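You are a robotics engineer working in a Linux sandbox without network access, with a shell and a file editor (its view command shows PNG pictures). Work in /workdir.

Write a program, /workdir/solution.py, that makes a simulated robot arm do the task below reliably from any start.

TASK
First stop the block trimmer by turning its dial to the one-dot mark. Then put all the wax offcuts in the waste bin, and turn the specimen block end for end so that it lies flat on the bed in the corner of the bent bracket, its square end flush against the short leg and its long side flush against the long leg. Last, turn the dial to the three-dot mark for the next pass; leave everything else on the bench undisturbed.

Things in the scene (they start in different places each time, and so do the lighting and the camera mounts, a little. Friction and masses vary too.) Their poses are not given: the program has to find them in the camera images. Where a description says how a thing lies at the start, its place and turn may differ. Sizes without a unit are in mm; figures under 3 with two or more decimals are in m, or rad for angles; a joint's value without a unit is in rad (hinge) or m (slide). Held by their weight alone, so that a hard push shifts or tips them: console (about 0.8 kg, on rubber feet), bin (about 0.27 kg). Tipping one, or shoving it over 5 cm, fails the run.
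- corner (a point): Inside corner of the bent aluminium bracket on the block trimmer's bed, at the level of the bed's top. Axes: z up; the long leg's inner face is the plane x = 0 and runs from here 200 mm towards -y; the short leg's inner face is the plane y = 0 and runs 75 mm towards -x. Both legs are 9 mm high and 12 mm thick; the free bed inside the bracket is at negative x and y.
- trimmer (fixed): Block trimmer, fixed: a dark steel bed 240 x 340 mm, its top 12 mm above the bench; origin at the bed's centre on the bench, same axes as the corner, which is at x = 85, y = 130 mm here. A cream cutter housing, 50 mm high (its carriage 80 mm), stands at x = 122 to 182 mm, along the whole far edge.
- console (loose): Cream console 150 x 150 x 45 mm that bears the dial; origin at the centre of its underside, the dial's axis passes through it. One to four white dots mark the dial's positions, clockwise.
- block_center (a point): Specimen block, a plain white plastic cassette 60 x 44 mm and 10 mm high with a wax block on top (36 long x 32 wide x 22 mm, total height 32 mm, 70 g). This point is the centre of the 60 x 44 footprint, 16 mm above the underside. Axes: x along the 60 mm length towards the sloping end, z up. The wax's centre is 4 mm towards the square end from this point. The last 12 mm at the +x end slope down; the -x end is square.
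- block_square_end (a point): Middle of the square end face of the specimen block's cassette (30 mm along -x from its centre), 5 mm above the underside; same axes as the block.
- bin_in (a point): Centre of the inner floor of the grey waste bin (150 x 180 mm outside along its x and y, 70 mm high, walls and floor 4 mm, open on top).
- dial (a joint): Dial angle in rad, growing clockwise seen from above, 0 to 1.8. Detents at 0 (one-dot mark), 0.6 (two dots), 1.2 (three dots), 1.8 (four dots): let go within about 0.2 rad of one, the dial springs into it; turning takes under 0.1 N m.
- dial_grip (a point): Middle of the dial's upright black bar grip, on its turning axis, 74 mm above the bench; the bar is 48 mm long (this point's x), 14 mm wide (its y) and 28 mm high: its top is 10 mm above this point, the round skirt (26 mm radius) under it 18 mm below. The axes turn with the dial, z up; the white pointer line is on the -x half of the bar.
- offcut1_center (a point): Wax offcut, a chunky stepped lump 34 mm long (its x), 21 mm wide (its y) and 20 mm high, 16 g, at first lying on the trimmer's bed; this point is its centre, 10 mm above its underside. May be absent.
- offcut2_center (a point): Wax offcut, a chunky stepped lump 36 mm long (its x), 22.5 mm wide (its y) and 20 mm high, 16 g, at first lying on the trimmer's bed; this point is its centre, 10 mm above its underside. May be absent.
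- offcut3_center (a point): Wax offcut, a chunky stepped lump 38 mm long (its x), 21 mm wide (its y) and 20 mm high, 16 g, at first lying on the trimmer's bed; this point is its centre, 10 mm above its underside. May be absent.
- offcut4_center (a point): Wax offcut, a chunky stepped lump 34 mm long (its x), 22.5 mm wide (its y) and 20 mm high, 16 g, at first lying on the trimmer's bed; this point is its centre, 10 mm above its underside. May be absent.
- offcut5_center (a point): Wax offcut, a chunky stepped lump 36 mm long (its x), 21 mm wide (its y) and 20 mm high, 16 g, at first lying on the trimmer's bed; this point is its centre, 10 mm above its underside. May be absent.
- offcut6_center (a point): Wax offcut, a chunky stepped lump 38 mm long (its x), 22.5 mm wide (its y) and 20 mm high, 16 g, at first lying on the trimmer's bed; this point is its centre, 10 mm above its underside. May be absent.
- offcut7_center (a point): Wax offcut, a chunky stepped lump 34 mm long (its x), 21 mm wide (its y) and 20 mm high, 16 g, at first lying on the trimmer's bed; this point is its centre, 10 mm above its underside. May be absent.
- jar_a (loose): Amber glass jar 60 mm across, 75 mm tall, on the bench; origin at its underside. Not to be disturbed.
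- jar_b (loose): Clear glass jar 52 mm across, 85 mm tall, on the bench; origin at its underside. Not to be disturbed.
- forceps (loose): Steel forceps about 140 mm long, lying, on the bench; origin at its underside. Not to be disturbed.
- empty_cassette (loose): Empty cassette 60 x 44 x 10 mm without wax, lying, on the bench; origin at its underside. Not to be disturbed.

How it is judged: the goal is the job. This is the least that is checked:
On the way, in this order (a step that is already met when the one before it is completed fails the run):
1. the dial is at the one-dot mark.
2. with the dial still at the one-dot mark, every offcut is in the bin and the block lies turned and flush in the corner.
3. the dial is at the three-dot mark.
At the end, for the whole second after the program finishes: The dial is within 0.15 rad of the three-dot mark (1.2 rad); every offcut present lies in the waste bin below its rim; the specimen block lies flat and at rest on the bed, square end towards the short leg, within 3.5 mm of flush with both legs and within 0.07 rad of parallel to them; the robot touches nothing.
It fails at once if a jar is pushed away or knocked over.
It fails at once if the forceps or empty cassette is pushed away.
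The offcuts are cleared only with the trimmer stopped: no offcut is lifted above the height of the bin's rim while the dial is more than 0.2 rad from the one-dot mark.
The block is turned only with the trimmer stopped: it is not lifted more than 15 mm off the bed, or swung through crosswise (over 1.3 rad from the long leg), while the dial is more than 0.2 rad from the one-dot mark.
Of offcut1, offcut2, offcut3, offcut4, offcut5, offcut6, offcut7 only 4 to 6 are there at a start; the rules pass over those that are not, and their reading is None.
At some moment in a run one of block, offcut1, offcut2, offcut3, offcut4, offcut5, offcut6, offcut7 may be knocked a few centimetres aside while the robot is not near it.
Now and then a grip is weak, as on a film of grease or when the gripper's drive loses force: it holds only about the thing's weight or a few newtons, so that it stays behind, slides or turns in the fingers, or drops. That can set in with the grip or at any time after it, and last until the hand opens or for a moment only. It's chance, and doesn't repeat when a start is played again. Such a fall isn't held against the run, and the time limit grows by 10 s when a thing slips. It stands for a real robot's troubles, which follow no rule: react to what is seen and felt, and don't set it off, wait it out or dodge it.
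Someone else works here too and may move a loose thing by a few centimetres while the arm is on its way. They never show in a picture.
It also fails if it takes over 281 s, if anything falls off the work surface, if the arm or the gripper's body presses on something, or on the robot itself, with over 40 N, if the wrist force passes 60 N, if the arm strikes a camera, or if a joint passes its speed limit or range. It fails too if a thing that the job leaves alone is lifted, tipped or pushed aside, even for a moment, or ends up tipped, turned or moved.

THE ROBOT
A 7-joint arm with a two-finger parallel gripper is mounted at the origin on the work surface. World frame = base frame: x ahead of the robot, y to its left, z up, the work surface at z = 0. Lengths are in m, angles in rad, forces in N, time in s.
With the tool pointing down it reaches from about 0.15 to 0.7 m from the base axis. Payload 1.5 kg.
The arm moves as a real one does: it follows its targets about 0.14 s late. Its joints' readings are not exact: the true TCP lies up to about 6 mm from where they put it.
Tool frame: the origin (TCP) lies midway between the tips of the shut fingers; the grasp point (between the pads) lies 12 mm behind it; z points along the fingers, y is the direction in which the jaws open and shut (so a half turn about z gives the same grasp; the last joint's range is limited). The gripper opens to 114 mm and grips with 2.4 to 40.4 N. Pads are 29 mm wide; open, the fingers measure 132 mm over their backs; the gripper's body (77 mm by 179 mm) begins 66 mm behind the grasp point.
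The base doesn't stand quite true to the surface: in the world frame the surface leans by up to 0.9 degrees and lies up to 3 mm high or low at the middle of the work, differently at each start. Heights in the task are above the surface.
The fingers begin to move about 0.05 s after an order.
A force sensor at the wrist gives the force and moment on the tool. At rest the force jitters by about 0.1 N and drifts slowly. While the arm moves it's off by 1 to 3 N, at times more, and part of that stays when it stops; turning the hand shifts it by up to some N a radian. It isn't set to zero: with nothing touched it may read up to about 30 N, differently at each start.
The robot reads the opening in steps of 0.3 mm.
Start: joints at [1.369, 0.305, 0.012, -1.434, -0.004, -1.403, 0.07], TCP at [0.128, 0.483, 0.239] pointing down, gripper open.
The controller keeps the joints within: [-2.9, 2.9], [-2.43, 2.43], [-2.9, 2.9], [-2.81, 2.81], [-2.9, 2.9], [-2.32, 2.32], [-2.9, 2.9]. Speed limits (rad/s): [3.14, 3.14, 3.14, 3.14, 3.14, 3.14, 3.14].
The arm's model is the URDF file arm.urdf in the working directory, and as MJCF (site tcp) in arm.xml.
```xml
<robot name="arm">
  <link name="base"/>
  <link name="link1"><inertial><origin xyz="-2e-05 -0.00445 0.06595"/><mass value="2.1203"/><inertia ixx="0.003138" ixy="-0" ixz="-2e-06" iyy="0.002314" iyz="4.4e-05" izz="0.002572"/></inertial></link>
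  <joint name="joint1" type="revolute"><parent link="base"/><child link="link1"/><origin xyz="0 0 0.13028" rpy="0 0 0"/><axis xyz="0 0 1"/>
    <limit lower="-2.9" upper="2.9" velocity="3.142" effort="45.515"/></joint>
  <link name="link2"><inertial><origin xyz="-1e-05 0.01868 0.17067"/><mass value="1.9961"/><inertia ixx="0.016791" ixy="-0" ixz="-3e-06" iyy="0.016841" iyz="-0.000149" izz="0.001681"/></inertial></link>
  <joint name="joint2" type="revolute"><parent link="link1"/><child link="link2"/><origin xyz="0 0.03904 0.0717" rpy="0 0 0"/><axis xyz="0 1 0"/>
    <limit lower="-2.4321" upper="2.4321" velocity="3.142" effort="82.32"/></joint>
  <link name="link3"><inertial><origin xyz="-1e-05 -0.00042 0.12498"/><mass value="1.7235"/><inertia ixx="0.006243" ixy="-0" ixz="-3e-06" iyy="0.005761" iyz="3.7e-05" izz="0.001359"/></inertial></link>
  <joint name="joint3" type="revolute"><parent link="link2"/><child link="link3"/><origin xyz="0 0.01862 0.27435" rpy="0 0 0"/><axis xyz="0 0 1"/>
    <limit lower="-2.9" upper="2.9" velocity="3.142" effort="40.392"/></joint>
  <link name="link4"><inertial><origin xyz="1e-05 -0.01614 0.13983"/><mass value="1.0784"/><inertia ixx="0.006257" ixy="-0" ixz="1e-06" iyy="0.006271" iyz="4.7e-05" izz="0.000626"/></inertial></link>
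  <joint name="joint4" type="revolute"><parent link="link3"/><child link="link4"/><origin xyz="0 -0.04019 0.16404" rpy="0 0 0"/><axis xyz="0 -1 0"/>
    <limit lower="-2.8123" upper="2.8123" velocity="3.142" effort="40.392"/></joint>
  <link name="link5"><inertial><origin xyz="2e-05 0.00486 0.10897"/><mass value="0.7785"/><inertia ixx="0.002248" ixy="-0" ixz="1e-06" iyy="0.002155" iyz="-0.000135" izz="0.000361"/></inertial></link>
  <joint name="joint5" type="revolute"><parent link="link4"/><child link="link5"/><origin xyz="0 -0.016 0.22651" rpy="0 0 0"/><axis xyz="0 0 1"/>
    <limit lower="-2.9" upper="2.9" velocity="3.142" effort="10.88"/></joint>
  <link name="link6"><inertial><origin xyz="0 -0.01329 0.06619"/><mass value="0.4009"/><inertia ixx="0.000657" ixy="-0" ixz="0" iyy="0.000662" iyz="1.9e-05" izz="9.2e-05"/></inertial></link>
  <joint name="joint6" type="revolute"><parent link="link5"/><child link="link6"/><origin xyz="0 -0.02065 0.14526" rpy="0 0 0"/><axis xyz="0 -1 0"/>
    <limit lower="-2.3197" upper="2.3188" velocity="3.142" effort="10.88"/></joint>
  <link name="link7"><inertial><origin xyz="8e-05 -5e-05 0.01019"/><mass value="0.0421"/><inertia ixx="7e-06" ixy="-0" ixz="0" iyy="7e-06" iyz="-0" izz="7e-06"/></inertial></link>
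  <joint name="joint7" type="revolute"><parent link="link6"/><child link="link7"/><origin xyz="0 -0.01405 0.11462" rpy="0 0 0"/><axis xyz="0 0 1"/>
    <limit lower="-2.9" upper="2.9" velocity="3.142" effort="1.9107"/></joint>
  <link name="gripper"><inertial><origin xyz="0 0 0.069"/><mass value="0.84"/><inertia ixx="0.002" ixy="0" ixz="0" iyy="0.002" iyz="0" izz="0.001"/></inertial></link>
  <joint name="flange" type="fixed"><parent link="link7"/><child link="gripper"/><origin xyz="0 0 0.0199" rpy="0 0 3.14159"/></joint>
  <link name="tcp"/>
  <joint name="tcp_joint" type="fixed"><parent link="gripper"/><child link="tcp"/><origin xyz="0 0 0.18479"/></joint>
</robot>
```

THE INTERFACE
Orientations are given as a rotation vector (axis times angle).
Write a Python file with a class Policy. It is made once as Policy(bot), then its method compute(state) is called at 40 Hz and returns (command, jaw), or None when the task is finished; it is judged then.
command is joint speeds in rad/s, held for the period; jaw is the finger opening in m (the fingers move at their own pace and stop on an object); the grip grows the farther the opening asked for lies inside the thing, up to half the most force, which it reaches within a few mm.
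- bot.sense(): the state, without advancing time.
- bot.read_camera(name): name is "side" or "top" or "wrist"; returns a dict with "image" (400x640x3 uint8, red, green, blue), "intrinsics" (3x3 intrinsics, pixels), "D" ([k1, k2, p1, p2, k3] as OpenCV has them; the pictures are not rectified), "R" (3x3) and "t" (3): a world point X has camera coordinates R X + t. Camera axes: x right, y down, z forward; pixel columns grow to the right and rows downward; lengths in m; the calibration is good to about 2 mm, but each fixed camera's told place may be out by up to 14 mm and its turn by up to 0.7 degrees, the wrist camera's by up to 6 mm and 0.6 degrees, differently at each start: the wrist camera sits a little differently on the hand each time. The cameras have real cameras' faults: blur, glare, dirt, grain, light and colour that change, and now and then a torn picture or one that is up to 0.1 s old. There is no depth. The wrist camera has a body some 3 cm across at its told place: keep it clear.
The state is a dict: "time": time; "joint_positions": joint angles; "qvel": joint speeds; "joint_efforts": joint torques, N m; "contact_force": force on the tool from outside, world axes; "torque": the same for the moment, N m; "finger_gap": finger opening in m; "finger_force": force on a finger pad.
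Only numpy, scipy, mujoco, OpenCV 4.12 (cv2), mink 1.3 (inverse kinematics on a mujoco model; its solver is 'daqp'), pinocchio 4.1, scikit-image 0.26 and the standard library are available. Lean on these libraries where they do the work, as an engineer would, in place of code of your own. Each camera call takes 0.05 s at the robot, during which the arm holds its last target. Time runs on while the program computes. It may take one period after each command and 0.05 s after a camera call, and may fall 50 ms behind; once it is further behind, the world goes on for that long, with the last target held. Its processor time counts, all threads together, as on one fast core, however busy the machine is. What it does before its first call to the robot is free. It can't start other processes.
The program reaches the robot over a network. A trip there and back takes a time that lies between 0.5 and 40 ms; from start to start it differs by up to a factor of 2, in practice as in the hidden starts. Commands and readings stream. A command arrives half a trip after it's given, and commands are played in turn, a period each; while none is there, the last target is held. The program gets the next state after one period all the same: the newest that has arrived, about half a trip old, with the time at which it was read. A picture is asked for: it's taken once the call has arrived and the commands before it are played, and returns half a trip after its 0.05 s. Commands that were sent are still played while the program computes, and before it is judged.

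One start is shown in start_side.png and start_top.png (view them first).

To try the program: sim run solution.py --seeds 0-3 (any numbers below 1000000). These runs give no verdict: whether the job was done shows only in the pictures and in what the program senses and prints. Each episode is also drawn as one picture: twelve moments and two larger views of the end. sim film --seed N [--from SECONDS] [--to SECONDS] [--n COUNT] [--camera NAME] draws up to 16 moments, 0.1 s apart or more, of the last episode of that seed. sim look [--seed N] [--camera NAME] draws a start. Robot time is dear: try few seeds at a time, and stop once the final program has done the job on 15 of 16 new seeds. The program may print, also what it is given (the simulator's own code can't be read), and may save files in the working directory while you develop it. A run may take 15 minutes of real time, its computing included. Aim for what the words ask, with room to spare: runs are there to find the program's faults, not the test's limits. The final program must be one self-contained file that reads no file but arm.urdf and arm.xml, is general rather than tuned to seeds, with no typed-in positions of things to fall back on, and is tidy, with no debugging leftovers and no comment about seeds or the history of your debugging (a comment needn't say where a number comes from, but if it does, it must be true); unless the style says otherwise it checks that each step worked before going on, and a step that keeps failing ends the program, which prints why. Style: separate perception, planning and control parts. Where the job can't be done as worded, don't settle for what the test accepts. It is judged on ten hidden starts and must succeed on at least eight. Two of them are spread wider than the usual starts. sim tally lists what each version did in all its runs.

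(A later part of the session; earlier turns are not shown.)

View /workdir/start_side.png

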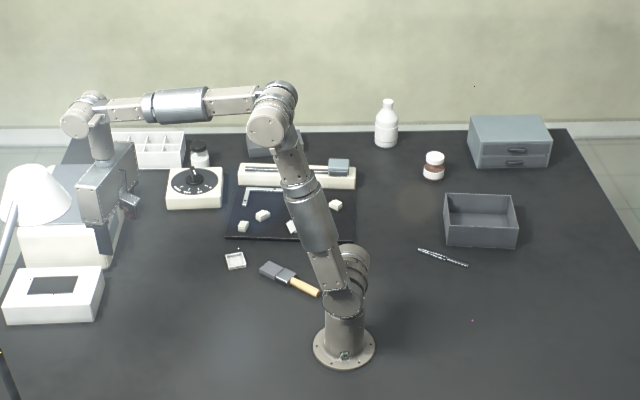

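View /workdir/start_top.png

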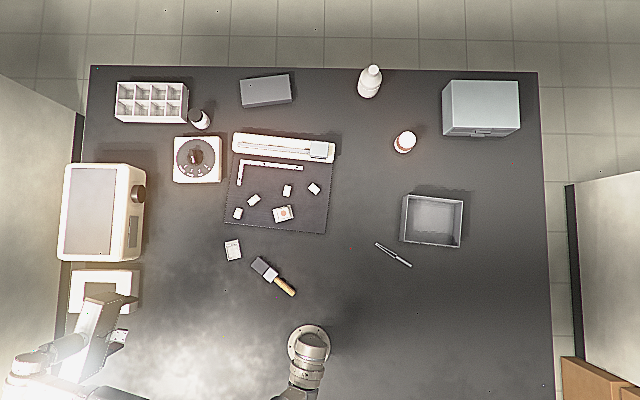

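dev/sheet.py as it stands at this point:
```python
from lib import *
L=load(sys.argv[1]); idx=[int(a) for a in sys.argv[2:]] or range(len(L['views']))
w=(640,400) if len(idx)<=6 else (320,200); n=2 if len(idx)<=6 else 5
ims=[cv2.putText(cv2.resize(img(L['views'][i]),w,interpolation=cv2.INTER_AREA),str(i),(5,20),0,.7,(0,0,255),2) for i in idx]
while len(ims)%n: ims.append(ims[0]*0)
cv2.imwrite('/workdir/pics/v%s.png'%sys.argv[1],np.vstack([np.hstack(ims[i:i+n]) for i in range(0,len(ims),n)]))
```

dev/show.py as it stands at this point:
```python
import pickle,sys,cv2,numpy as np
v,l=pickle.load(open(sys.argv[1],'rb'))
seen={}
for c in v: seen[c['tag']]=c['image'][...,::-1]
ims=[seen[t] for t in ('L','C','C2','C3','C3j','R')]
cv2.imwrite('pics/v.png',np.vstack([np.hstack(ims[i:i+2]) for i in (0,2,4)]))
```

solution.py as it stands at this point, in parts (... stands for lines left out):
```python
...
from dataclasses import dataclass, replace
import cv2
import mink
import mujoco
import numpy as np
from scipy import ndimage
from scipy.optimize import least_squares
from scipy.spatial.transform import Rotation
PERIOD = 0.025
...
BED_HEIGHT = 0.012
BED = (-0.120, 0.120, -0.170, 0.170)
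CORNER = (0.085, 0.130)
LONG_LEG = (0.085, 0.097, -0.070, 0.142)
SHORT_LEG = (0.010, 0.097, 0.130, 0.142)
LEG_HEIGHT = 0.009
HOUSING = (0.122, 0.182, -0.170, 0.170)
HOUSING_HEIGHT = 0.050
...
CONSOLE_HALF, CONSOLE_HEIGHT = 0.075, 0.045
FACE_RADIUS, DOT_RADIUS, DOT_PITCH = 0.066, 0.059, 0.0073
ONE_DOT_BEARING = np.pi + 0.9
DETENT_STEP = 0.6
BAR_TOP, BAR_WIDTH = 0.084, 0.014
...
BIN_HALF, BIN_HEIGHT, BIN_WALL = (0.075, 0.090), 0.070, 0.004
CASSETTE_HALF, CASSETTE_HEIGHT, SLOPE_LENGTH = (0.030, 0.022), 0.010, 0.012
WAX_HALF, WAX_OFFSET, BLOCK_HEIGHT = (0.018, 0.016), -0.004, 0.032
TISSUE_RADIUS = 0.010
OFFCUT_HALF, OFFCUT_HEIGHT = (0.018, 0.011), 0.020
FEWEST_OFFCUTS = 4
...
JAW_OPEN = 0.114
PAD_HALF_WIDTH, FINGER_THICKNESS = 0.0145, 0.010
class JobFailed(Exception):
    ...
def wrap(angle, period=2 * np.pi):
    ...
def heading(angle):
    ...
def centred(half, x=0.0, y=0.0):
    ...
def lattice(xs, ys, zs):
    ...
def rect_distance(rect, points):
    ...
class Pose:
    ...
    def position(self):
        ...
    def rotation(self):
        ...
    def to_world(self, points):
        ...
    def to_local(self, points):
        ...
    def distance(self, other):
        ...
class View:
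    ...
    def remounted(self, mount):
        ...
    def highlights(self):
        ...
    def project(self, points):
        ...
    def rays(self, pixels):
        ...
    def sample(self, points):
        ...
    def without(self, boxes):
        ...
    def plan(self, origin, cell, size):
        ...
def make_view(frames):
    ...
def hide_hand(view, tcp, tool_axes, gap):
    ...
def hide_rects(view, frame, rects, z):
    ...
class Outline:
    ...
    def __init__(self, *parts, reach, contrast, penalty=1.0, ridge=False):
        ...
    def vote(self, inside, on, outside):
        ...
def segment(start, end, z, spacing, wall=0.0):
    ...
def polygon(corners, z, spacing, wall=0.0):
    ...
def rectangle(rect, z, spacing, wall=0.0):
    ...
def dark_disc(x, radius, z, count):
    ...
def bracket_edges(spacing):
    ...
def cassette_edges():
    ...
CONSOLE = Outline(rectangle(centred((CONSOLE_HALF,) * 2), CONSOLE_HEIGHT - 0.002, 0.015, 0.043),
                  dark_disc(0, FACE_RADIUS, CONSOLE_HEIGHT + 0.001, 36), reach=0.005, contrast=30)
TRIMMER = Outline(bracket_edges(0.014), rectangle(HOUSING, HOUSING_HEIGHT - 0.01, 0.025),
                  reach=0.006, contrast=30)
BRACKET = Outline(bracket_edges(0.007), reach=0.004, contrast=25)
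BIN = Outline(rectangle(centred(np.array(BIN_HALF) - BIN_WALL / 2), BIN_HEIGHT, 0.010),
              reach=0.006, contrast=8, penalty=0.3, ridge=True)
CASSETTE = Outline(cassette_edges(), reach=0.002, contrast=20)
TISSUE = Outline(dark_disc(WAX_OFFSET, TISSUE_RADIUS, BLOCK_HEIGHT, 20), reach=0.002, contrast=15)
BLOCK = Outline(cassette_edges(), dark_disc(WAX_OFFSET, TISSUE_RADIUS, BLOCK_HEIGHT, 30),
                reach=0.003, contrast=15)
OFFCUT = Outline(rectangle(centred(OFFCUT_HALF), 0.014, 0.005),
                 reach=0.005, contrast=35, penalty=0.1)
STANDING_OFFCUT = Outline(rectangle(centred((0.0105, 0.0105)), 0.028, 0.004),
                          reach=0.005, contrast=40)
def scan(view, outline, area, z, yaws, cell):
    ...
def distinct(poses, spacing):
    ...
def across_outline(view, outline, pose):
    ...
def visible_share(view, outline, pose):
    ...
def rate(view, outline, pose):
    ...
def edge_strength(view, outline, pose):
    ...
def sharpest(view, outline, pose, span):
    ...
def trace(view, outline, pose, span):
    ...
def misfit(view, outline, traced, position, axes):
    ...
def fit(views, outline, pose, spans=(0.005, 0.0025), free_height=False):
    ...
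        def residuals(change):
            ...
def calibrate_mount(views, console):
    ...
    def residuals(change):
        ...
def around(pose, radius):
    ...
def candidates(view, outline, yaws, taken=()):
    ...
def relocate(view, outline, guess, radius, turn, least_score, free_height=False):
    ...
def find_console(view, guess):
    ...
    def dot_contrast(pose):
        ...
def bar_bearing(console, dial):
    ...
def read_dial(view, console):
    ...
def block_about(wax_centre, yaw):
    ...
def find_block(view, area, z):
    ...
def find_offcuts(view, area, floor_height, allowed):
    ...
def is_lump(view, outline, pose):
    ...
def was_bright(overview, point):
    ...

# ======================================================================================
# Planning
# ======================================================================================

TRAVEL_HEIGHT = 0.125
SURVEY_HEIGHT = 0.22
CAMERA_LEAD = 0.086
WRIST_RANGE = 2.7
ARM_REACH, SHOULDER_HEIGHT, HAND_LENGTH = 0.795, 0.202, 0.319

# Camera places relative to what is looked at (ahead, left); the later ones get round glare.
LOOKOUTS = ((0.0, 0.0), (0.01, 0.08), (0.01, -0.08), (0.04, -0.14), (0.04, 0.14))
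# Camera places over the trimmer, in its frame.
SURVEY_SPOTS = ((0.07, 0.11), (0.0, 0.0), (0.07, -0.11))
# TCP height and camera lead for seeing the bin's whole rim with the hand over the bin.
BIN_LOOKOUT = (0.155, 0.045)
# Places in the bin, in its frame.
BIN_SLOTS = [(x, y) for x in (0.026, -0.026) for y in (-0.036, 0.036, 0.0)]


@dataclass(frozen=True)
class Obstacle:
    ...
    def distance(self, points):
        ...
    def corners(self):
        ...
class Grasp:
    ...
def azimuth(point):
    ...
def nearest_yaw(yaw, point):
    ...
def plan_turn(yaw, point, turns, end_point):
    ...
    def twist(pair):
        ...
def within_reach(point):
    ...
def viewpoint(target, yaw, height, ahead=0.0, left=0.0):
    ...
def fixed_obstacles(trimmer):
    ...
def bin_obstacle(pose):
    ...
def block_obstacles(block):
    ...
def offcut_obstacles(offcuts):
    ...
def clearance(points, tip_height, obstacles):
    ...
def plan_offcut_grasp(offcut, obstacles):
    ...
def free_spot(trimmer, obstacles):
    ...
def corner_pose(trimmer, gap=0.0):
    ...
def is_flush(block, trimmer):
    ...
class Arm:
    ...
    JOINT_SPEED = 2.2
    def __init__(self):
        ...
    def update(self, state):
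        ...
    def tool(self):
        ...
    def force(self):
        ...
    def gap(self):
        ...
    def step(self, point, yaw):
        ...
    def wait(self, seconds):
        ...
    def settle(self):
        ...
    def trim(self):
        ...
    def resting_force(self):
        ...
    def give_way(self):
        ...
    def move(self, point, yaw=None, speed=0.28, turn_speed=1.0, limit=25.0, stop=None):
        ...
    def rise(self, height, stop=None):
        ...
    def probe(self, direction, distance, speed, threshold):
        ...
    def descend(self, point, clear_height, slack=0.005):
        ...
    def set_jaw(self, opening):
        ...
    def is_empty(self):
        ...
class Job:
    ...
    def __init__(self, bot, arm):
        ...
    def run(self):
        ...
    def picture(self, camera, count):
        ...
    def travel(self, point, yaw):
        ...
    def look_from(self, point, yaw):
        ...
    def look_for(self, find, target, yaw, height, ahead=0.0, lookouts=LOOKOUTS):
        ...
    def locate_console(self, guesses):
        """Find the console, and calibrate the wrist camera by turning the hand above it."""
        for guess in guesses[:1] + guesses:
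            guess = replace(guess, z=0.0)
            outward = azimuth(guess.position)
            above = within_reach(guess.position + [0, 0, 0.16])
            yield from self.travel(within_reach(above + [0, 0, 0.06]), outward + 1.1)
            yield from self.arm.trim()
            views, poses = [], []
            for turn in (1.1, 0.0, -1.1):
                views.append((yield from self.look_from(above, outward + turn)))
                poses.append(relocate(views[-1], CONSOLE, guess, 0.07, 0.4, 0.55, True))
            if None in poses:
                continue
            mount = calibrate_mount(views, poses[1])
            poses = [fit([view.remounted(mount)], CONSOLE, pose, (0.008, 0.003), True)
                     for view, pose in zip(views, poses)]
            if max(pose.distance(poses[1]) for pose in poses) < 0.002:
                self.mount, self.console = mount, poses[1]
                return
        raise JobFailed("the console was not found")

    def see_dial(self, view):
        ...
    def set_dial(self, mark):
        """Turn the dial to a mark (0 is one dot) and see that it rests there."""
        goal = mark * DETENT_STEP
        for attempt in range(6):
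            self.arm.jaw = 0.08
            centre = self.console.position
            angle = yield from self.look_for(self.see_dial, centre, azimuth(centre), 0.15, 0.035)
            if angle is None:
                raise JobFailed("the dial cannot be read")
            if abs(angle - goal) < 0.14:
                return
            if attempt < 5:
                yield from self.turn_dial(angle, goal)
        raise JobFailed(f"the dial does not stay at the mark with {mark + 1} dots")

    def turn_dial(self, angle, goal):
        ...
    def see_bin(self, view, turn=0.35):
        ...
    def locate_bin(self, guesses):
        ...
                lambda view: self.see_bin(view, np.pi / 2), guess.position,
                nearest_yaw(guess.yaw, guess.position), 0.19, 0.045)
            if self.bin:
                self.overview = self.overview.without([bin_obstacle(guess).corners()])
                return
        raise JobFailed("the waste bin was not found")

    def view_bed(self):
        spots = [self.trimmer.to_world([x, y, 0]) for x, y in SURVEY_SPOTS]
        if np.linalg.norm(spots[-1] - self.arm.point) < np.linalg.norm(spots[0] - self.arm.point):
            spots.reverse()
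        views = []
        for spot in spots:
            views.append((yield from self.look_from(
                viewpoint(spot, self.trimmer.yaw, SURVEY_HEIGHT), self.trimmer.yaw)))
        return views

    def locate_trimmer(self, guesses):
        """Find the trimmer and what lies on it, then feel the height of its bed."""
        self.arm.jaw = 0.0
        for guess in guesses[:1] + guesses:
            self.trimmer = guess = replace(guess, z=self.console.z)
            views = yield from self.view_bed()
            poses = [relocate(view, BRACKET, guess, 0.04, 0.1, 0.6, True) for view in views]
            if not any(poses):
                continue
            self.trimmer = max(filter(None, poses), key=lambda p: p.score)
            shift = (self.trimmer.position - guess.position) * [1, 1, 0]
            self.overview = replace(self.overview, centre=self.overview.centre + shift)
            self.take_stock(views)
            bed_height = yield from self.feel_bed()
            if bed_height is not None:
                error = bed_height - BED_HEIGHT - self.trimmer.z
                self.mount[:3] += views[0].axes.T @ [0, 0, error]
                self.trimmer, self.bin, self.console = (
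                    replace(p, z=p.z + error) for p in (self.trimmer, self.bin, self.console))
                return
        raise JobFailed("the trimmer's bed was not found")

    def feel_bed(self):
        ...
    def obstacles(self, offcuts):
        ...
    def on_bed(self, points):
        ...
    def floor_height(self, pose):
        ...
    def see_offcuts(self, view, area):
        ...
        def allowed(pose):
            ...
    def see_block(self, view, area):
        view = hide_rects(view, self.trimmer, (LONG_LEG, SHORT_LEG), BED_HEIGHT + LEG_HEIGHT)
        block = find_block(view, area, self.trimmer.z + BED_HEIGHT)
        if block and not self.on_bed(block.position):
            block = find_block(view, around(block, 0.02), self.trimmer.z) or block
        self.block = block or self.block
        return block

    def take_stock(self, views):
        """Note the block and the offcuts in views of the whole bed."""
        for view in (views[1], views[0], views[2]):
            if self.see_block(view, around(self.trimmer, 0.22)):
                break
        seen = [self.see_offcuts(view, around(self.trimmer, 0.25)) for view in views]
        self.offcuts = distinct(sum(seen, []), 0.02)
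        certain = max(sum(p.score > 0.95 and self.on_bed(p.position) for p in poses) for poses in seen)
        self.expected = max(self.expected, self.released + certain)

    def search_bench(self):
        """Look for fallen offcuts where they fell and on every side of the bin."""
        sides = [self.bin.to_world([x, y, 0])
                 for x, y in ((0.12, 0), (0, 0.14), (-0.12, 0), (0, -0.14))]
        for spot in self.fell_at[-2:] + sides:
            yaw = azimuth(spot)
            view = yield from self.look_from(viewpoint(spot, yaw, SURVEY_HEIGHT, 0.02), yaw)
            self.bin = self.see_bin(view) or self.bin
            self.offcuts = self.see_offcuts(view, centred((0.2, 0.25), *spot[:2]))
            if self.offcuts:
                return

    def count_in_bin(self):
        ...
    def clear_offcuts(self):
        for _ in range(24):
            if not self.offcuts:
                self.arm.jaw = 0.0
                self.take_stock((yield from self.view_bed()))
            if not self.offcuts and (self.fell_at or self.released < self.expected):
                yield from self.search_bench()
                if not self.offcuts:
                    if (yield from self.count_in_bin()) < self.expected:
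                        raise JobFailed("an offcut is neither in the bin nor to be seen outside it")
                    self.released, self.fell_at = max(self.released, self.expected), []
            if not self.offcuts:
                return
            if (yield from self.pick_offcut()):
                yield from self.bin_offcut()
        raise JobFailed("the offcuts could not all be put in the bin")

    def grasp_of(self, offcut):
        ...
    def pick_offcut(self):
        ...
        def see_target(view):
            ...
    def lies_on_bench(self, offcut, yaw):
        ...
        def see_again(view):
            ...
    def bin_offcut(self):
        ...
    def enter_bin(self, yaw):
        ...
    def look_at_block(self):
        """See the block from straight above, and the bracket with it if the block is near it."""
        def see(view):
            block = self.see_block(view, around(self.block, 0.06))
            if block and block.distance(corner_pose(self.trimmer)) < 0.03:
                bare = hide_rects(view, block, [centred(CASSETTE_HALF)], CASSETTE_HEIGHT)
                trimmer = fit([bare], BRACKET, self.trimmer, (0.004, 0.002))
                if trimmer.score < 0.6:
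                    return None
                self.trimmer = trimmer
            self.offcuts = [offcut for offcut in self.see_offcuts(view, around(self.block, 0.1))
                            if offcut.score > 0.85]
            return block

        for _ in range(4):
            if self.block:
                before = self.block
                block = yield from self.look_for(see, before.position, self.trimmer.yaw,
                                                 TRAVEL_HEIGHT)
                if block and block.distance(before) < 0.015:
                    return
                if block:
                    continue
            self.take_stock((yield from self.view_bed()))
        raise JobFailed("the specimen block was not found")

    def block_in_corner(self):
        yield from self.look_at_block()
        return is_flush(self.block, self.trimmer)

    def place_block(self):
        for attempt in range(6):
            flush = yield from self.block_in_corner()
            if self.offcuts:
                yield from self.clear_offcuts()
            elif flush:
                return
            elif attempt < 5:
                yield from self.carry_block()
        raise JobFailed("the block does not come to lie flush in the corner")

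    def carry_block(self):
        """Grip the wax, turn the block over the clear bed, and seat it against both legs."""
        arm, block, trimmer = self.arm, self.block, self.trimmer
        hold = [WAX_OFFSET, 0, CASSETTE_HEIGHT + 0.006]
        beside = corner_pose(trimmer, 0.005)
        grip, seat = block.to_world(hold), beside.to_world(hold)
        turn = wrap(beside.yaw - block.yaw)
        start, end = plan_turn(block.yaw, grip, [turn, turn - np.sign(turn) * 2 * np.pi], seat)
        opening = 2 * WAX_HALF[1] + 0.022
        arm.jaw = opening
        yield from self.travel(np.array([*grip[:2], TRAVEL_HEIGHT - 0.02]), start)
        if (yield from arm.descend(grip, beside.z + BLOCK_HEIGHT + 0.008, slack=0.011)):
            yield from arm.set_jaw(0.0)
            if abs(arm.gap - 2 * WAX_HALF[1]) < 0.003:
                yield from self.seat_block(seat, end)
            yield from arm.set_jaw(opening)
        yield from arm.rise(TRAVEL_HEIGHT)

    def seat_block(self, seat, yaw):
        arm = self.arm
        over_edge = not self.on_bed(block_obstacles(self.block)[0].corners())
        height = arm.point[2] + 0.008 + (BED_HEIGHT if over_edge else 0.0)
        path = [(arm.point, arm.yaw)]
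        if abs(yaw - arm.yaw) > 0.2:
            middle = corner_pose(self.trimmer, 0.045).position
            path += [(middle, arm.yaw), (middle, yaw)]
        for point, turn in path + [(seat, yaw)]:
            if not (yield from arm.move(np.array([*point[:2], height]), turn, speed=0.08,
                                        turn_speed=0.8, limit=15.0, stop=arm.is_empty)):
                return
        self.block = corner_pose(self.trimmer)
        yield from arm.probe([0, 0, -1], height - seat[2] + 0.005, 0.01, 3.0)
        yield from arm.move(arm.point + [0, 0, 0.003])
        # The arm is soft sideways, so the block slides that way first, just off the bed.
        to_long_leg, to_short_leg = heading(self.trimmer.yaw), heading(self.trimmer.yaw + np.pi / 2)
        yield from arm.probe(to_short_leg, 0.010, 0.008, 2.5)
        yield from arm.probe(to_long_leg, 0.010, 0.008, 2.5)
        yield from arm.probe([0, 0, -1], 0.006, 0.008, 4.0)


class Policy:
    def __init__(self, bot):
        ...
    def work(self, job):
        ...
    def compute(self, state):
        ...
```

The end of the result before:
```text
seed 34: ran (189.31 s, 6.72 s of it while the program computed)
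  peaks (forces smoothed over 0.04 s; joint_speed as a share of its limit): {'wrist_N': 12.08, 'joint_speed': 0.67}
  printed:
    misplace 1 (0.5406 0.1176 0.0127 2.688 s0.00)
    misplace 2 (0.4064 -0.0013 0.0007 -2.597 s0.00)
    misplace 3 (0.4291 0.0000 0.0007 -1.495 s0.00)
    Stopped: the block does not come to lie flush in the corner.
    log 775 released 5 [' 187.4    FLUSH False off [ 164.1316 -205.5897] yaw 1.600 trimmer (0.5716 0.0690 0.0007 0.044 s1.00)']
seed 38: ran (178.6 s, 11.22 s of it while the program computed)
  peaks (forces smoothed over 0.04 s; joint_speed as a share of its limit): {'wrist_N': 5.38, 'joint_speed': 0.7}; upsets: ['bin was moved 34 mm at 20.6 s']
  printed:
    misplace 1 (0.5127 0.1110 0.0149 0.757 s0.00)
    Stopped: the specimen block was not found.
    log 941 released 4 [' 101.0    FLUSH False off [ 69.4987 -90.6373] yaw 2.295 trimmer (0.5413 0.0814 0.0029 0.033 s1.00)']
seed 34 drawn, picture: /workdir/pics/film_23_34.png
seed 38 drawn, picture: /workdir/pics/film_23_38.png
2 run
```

```bash
cd /workdir; sed -n '/place_block/,$p' data/r775.txt | grep -v see_off | cut -c1-170 | head -70;  sed -n '/place_block/,$p' data/r941.txt | grep -v see_off | cut -c1-170 | head -24; python dev/sheet.py 941 23 24 25 28 29 30; python - <<'E'
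from dev.lib import *
L=load(775); n=len(L['views']); print(n)
cv2.imwrite('pics/v.png',np.hstack([img(L['views'][i])[:250,170:470] for i in range(n-5,n)]))
E
```

View /workdir/pics/v941.png

View /workdir/pics/v.png

```text
 104.7 > place_block
 106.8    find_block V23 -> (0.5406 0.1176 0.0127 2.688 s0.00)
 106.8    FLUSH False off [ 50.1267 -91.7948] yaw -2.069 trimmer (0.5716 0.0690 0.0007 0.044 s1.00)
 106.8 > carry_block
 110.4    probe[[0 0 -1] 0.0240 0.0250 5.0000] -> False at [0.5439 0.1149 0.0285] err [-0.3342 -0.9341 -0.2639] dF 1.0 gap 0.0540 ff 0.0
 110.4    descend[[0.5442 0.1158 0.0287] 0.0527] -> True at [0.5439 0.1149 0.0285] err [-0.3342 -0.9341 -0.2639] dF 2.2 gap 0.0540 ff 0.0
 110.9    set_jaw[0.0000] -> None at [0.544  0.1149 0.0284] err [-0.1845 -0.8965 -0.3628] dF 0.6 gap 0.0319 ff 20.2
 115.9    probe[[0 0 -1] 0.0363 0.0200 3] -> False at [0.4088 0.0012 0.0185] err [-0.5575 -0.5913 -0.1781] dF 1.1 gap 0.0319 ff 20.2
 116.5    set_jaw[0.0540] -> None at [0.409  0.0013 0.0185] err [-0.394  -0.556  -0.2624] dF 1.0 gap 0.0540 ff 0.0
 118.9    find_block V24 -> None
 120.3    find_block V25 -> None
 122.2    find_block V26 -> None
 123.8    find_block V27 -> None
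 125.6    find_block V28 -> None
 130.3    find_block V31 -> None
 130.3    find_block V31 -> (0.4138 0.0088 0.0127 -2.591 s0.00)
 130.3    find_block V31 -> (0.4062 0.0026 0.0007 -2.590 s0.00)
 133.2    find_block V32 -> (0.4064 -0.0014 0.0127 -2.598 s0.00)
 133.2    find_block V32 -> (0.4064 -0.0013 0.0007 -2.597 s0.00)
 133.2    FLUSH False off [ 162.9306 -231.1191] yaw -1.070 trimmer (0.5716 0.0690 0.0007 0.044 s1.00)
 133.2 > carry_block
 137.3    probe[[0 0 -1] 0.0360 0.0250 5.0000] -> False at [0.4091 0.0004 0.0165] err [-0.6817 -0.428  -0.198 ] dF 1.0 gap 0.0540 ff 0.0
 137.3    descend[[0.4098 0.0008 0.0167] 0.0527] -> True at [0.4091 0.0004 0.0165] err [-0.6817 -0.428  -0.198 ] dF 2.2 gap 0.0540 ff 0.0
 137.7    set_jaw[0.0000] -> None at [0.4092 0.0004 0.0163] err [-0.5988 -0.4013 -0.375 ] dF 0.4 gap 0.0319 ff 20.2
 141.4    probe[[0 0 -1] 0.0253 0.0200 3] -> False at [0.4467 0.0029 0.0294] err [-0.649  -0.567  -0.2759] dF 1.1 gap 0.0319 ff 20.2
 141.9    set_jaw[0.0540] -> None at [0.4472 0.0029 0.0294] err [-0.151  -0.5536 -0.347 ] dF 1.1 gap 0.0540 ff 0.0
 145.1    find_block V33 -> None
 146.5    find_block V34 -> None
 148.6    find_block V35 -> None
 150.2    find_block V36 -> (0.4459 -0.0259 0.0127 1.710 s0.00)
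 150.2    find_block V36 -> None
 151.8    find_block V37 -> None
 153.4    find_block V38 -> None
 155.6    find_block V39 -> (0.4387 -0.0054 0.0127 -1.180 s0.00)
 155.6    find_block V39 -> (0.4374 -0.0002 0.0007 -1.192 s0.00)
 157.1    find_block V40 -> None
 158.6    find_block V41 -> (0.4373 0.0096 0.0127 1.252 s0.00)
 158.6    find_block V41 -> (0.4348 -0.0017 0.0007 -1.740 s0.00)
 158.6    FLUSH False off [ 164.5949 -202.7248] yaw -0.214 trimmer (0.5716 0.0690 0.0007 0.044 s1.00)
 158.6 > carry_block
 163.2    probe[[0 0 -1] 0.0360 0.0250 5.0000] -> True at [0.4362 0.0021 0.0221] err [ 0.1368 -0.1023 -0.2057] dF 10.3 gap 0.0540 ff 6.3
 163.5    descend[[0.4355 0.0023 0.0167] 0.0527] -> True at [0.436  0.0021 0.0222] err [-0.0399 -0.091  -2.075 ] dF 12.6 gap 0.0540 ff 4.8
 163.9    set_jaw[0.0000] -> None at [0.436  0.0018 0.0225] err [-0.0117 -0.3931 -1.7464] dF 5.8 gap 0.0365 ff 19.2
 164.4    set_jaw[0.0540] -> None at [0.433  0.0019 0.0227] err [-2.9962 -0.3351 -1.5579] dF 5.5 gap 0.0540 ff 4.9
 167.3    find_block V42 -> (0.4303 -0.0006 0.0127 -1.514 s0.00)
 167.3    find_block V42 -> (0.4291 0.0000 0.0007 -1.495 s0.00)
 167.3    FLUSH False off [ 162.6513 -208.4187] yaw 0.031 trimmer (0.5716 0.0690 0.0007 0.044 s1.00)
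 167.3 > carry_block
 172.3    probe[[0 0 -1] 0.0360 0.0250 5.0000] -> False at [0.4281 0.0037 0.0166] err [-0.6729 -0.2921 -0.164 ] dF 1.0 gap 0.0540 ff 0.0
 172.3    descend[[0.4288 0.004  0.0167] 0.0527] -> True at [0.4281 0.0037 0.0166] err [-0.6729 -0.2921 -0.164 ] dF 2.5 gap 0.0540 ff 0.0
 172.8    set_jaw[0.0000] -> None at [0.4282 0.0037 0.0164] err [-0.5557 -0.3282 -0.3505] dF 0.5 gap 0.0319 ff 20.2
 176.8    probe[[0 0 -1] 0.0253 0.0200 3] -> False at [0.4477 0.0032 0.0295] err [-0.693  -0.3491 -0.2579] dF 1.0 gap 0.0319 ff 20.2
 177.3    set_jaw[0.0540] -> None at [0.4478 0.0032 0.0294] err [-0.5206 -0.3251 -0.3277] dF 1.0 gap 0.0540 ff 0.0
 179.9    find_block V43 -> (0.4325 -0.0006 0.0127 0.089 s0.00)
 179.9    find_block V43 -> (0.4323 -0.0005 0.0007 0.085 s0.00)
 179.9    FLUSH False off [ 163.286  -205.2065] yaw 1.612 trimmer (0.5716 0.0690 0.0007 0.044 s1.00)
 179.9 > carry_block
 184.0    probe[[0 0 -1] 0.0360 0.0250 5.0000] -> False at [ 0.4276 -0.0011  0.0165] err [-0.7375 -0.2535 -0.1996] dF 0.8 gap 0.0540 ff 0.0
 184.0    descend[[ 0.4283 -0.0008  0.0167] 0.0527] -> True at [ 0.4276 -0.0011  0.0165] err [-0.7375 -0.2535 -0.1996] dF 2.5 gap 0.0540 ff 0.0
 184.4    set_jaw[0.0000] -> None at [ 0.4277 -0.001   0.0164] err [-0.6629 -0.2192 -0.3745] dF 0.7 gap 0.0418 ff 20.2
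 184.8    set_jaw[0.0540] -> None at [ 0.4277 -0.001   0.0164] err [-0.6226 -0.2201 -0.3653] dF 0.2 gap 0.0540 ff 0.0
 187.4    find_block V44 -> (0.4323 -0.0014 0.0127 0.076 s0.00)
 187.4    find_block V44 -> (0.4320 -0.0013 0.0007 0.074 s0.00)
 187.4    FLUSH False off [ 164.1316 -205.5897] yaw 1.600 trimmer (0.5716 0.0690 0.0007 0.044 s1.00)
  98.9 > place_block
 101.0    find_block V21 -> (0.5127 0.1110 0.0149 0.757 s0.00)
 101.0    FLUSH False off [ 69.4987 -90.6373] yaw 2.295 trimmer (0.5413 0.0814 0.0029 0.033 s1.00)
 101.0 > carry_block
 104.7    probe[[0 0 -1] 0.0240 0.0250 5.0000] -> False at [0.5094 0.1078 0.0308] err [-0.3585 -0.4169 -0.1873] dF 1.0 gap 0.0540 ff 0.0
 104.7    descend[[0.5098 0.1082 0.0309] 0.0549] -> True at [0.5094 0.1078 0.0308] err [-0.3585 -0.4169 -0.1873] dF 3.2 gap 0.0540 ff 0.0
 105.1    set_jaw[0.0000] -> None at [0.5096 0.1077 0.0307] err [-0.1886 -0.5183 -0.2863] dF 0.7 gap 0.0319 ff 20.1
 109.6    probe[[0 0 -1] 0.0341 0.0200 3] -> False at [0.378  0.0157 0.0208] err [-0.4449 -0.2428 -0.1435] dF 1.2 gap 0.0319 ff 20.1
 110.1    set_jaw[0.0540] -> None at [0.3781 0.0156 0.0207] err [-0.2993 -0.3663 -0.2104] dF 0.9 gap 0.0540 ff 0.0
 112.8    find_block V22 -> None
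 114.8    find_block V23 -> None
 117.0    find_block V24 -> None
 118.8    find_block V25 -> None
 121.0    find_block V26 -> None
 126.2    find_block V29 -> None
 126.2    find_block V29 -> None
 126.2    find_block V29 -> None
 129.4    find_block V30 -> None
 131.3    find_block V31 -> None
 133.6    find_block V32 -> None
 135.4    find_block V33 -> None
 137.7    find_block V34 -> None
 142.8    find_block V37 -> None
 142.8    find_block V37 -> None
45
```

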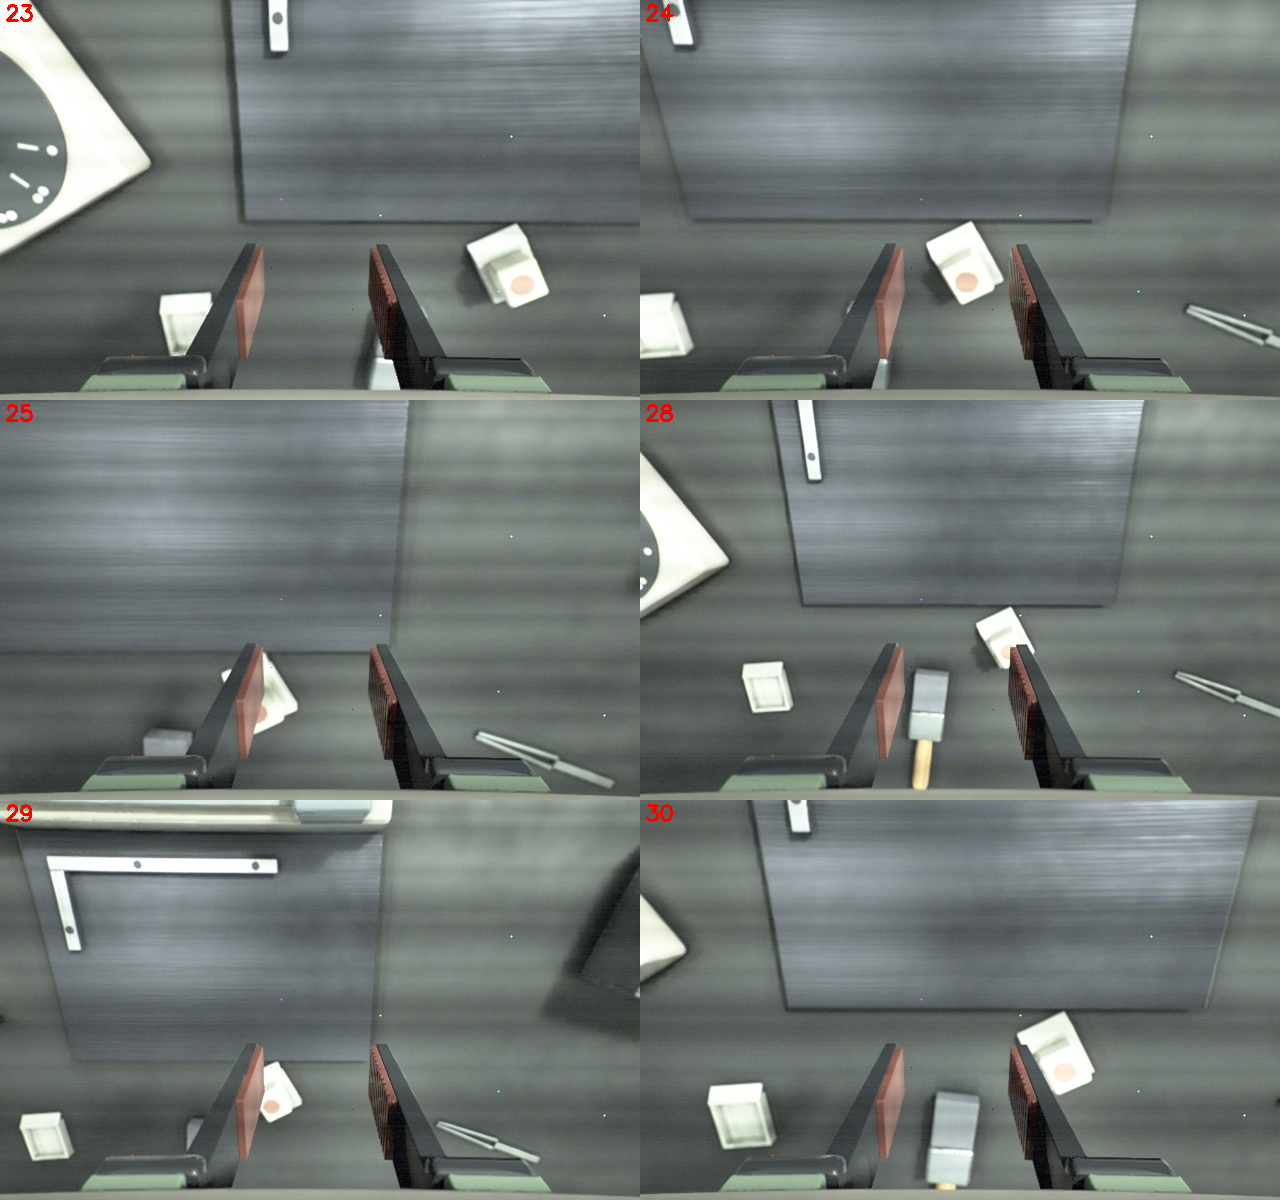

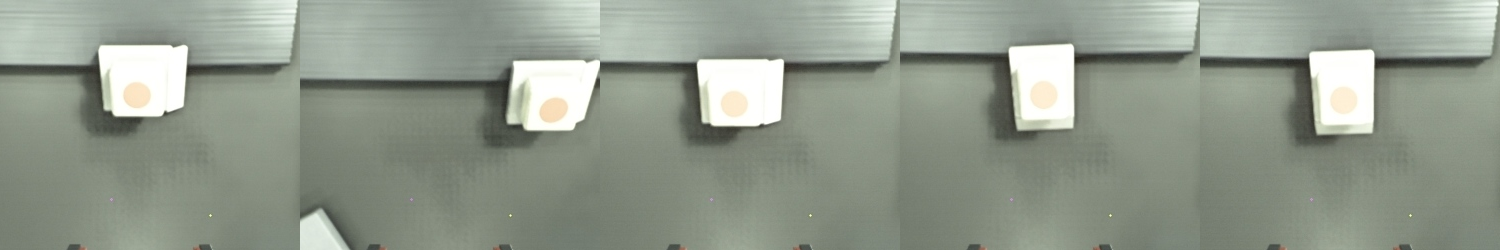

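```bash
cd /workdir; python - <<'E'
s=open('solution.py').read()
def rep(a,b):
    global s
    assert s.count(a)==1,a
    s=s.replace(a,b)
a=s.index("            if abs(arm.gap - 2 * WAX_HALF[1]) < 0.003:"); b=s.index("        yield from arm.move(arm.point + [0, 0, 0.003])")
s=s[:a]+'''            lies_flat = self.on_bed(block_obstacles(block)[0].corners())
            if lies_flat and abs(arm.gap - 2 * WAX_HALF[1]) < 0.003:
                yield from self.seat_block(seat, end)
            elif not arm.is_empty():
                yield from self.retrieve_block()
            yield from arm.set_jaw(opening)
        yield from arm.rise(TRAVEL_HEIGHT)

    def carry_low(self, path, lift):
        """Lift the held block a little and take it through places and turns. True if it came."""
        arm = self.arm
        height = arm.point[2] + lift
        for point, yaw in [(arm.point, arm.yaw)] + path:
            if not (yield from arm.move(np.array([*point[:2], height]), yaw, speed=0.08,
                                        turn_speed=0.8, limit=15.0, stop=arm.is_empty)):
                return False
        return True

    def retrieve_block(self):
        """Set a block that is over the bed's edge, or badly held, down on the clear bed."""
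        middle = corner_pose(self.trimmer, TURNING_ROOM)
        if (yield from self.carry_low([(middle.position, self.arm.yaw)], 0.024)):
            self.block = replace(middle, yaw=self.block.yaw)
            yield from self.arm.probe([0, 0, -1], 0.026, 0.015, 3.0)

    def seat_block(self, seat, yaw):
        arm, lift = self.arm, 0.008
        middle = corner_pose(self.trimmer, TURNING_ROOM).position
        turn = [(middle, arm.yaw), (middle, yaw)] if abs(yaw - arm.yaw) > 0.2 else []
        if not (yield from self.carry_low(turn + [(seat, yaw)], lift)):
            return
        self.block = corner_pose(self.trimmer)
        yield from arm.probe([0, 0, -1], lift + 0.005, 0.01, 3.0)
'''+s[b:]
rep("CAMERA_LEAD = 0.086\n","TURNING_ROOM = 0.045\nCAMERA_LEAD = 0.086\n")
rep('''# Camera places over the trimmer, in its frame.
SURVEY_SPOTS = ((0.07, 0.11), (0.0, 0.0), (0.07, -0.11))
''','''# Camera places over the trimmer's bed and over its near edge, in the trimmer's frame.
BED_SPOTS = ((0.07, 0.11), (0.0, 0.0), (0.07, -0.11))
EDGE_SPOTS = ((-0.09, 0.15), (-0.11, 0.0), (-0.09, -0.15))
''')
rep('''    def view_bed(self):
        spots = [self.trimmer.to_world([x, y, 0]) for x, y in SURVEY_SPOTS]
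''','''    def view_bed(self, places=BED_SPOTS):
        self.arm.jaw = 0.0
        spots = [self.trimmer.to_world([x, y, 0]) for x, y in places]
''')
rep('''        self.arm.jaw = 0.0
        for guess in guesses[:1]''','''        for guess in guesses[:1]''')
rep('''                self.arm.jaw = 0.0
                self.take_stock''','''                self.take_stock''')
a=s.index("        for _ in range(4):\n            if self.block:"); b=s.index("    def block_in_corner")
s=s[:a]+'''        for _ in range(4):
            before = self.block
            block = before and (yield from self.look_for(see, before.position, self.trimmer.yaw,
                                                         TRAVEL_HEIGHT))
            if block and block.distance(before) < 0.015:
                return
            if block is None and not self.see_block_in((yield from self.view_bed())):
                self.see_block_in((yield from self.view_bed(EDGE_SPOTS)))
        raise JobFailed("the specimen block was not found")

'''+s[b:]
rep('''    def take_stock(self, views):
        """Note the block and the offcuts in views of the whole bed."""
        for view in (views[1], views[0], views[2]):
            if self.see_block(view, around(self.trimmer, 0.22)):
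                break
''','''    def see_block_in(self, views):
        return any(self.see_block(views[i], around(self.trimmer, 0.22)) for i in (1, 0, 2))

    def take_stock(self, views):
        """Note the block and the offcuts in views of the whole bed."""
        self.see_block_in(views)
''')
rep('''        for spot in self.fell_at[-2:] + sides:''','''        near_edge = [self.trimmer.to_world([x, y, 0]) for x, y in EDGE_SPOTS]
        for spot in self.fell_at[-2:] + sides + (near_edge if not self.fell_at else []):''')
rep('"""Look for fallen offcuts where they fell and on every side of the bin."""','"""Look for offcuts where they fell, round the bin and, if none fell, before the bed."""')
rep('''        for attempt in range(6):
            flush''','''        for attempt in range(8):
            flush''')
rep('''            elif attempt < 5:
                yield from self.carry_block()''','''            elif attempt < 7:
                yield from self.carry_block()''')
open('solution.py','w').write(s)
E
cat > dev/inject2.py <<'E'

_sb=Job.seat_block; _J={'n':0}
def seat_block(s,seat,yaw):
    _J['n']+=1
    plan=((-0.165,-0.06,0.5,-0.010),(-0.126,-0.06,0.2,0.001)) if s.released==4 else ((-0.127,-0.06,np.pi/2,0.001),(-0.126,-0.06,0.2+np.pi/4,0.001))
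    if _J['n']>2: return (yield from _sb(s,seat,yaw))
    x,y,dyaw,dz=plan[_J['n']-1]
    A=s.arm; p=s.trimmer.to_world([x,y,0]); print('misplace',_J['n'],_f(s.block))
    yield from A.rise(0.055); yield from A.move(np.array([*p[:2],.055]),s.trimmer.yaw+dyaw,speed=.1)
    yield from A.probe([0,0,-1],.055-seat[2]-dz,.02,3)
    s.block=replace(s.block,x=p[0]+0.05,y=p[1])
Job.seat_block=seat_block
E
cat solution.py dev/tail.py dev/inject2.py > dev/injected.py; sim run dev/injected.py --seeds 34,38; cat solution.py | sed -n '/^class Job/,$p' >/dev/null
```

```text
seed 34: ran (213.09 s, 6.29 s of it while the program computed)
  peaks (forces smoothed over 0.04 s; joint_speed as a share of its limit): {'wrist_N': 11.02, 'joint_speed': 0.7}
  printed:
    misplace 1 (0.5405 0.1175 0.0127 2.687 s0.00)
    misplace 2 (0.5903 0.1206 0.0127 -1.493 s0.00)
    Done: offcuts in the bin, block in the corner, dial at three dots.
    log 775 released 5 [' 211.2    FLUSH True off [-0.0964  0.7047] yaw -0.007 trimmer (0.5717 0.0701 0.0007 0.046 s1.00)']
seed 38: ran (198.07 s, 5.3 s of it while the program computed)
  peaks (forces smoothed over 0.04 s; joint_speed as a share of its limit): {'wrist_N': 6.92, 'joint_speed': 0.7}; upsets: ['bin was moved 34 mm at 19.7 s']
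  printed:
    misplace 1 (0.5127 0.1108 0.0149 0.761 s0.00)
    misplace 2 (0.5614 0.1399 0.0149 0.521 s0.00)
    Done: offcuts in the bin, block in the corner, dial at three dots.
    log 941 released 4 [' 196.2    FLUSH True off [-0.6137  0.5811] yaw -0.008 trimmer (0.5413 0.0803 0.0029 0.033 s1.00)']
seed 34 drawn, picture: /workdir/pics/film_25_34.png
seed 38 drawn, picture: /workdir/pics/film_25_38.png
2 run
```

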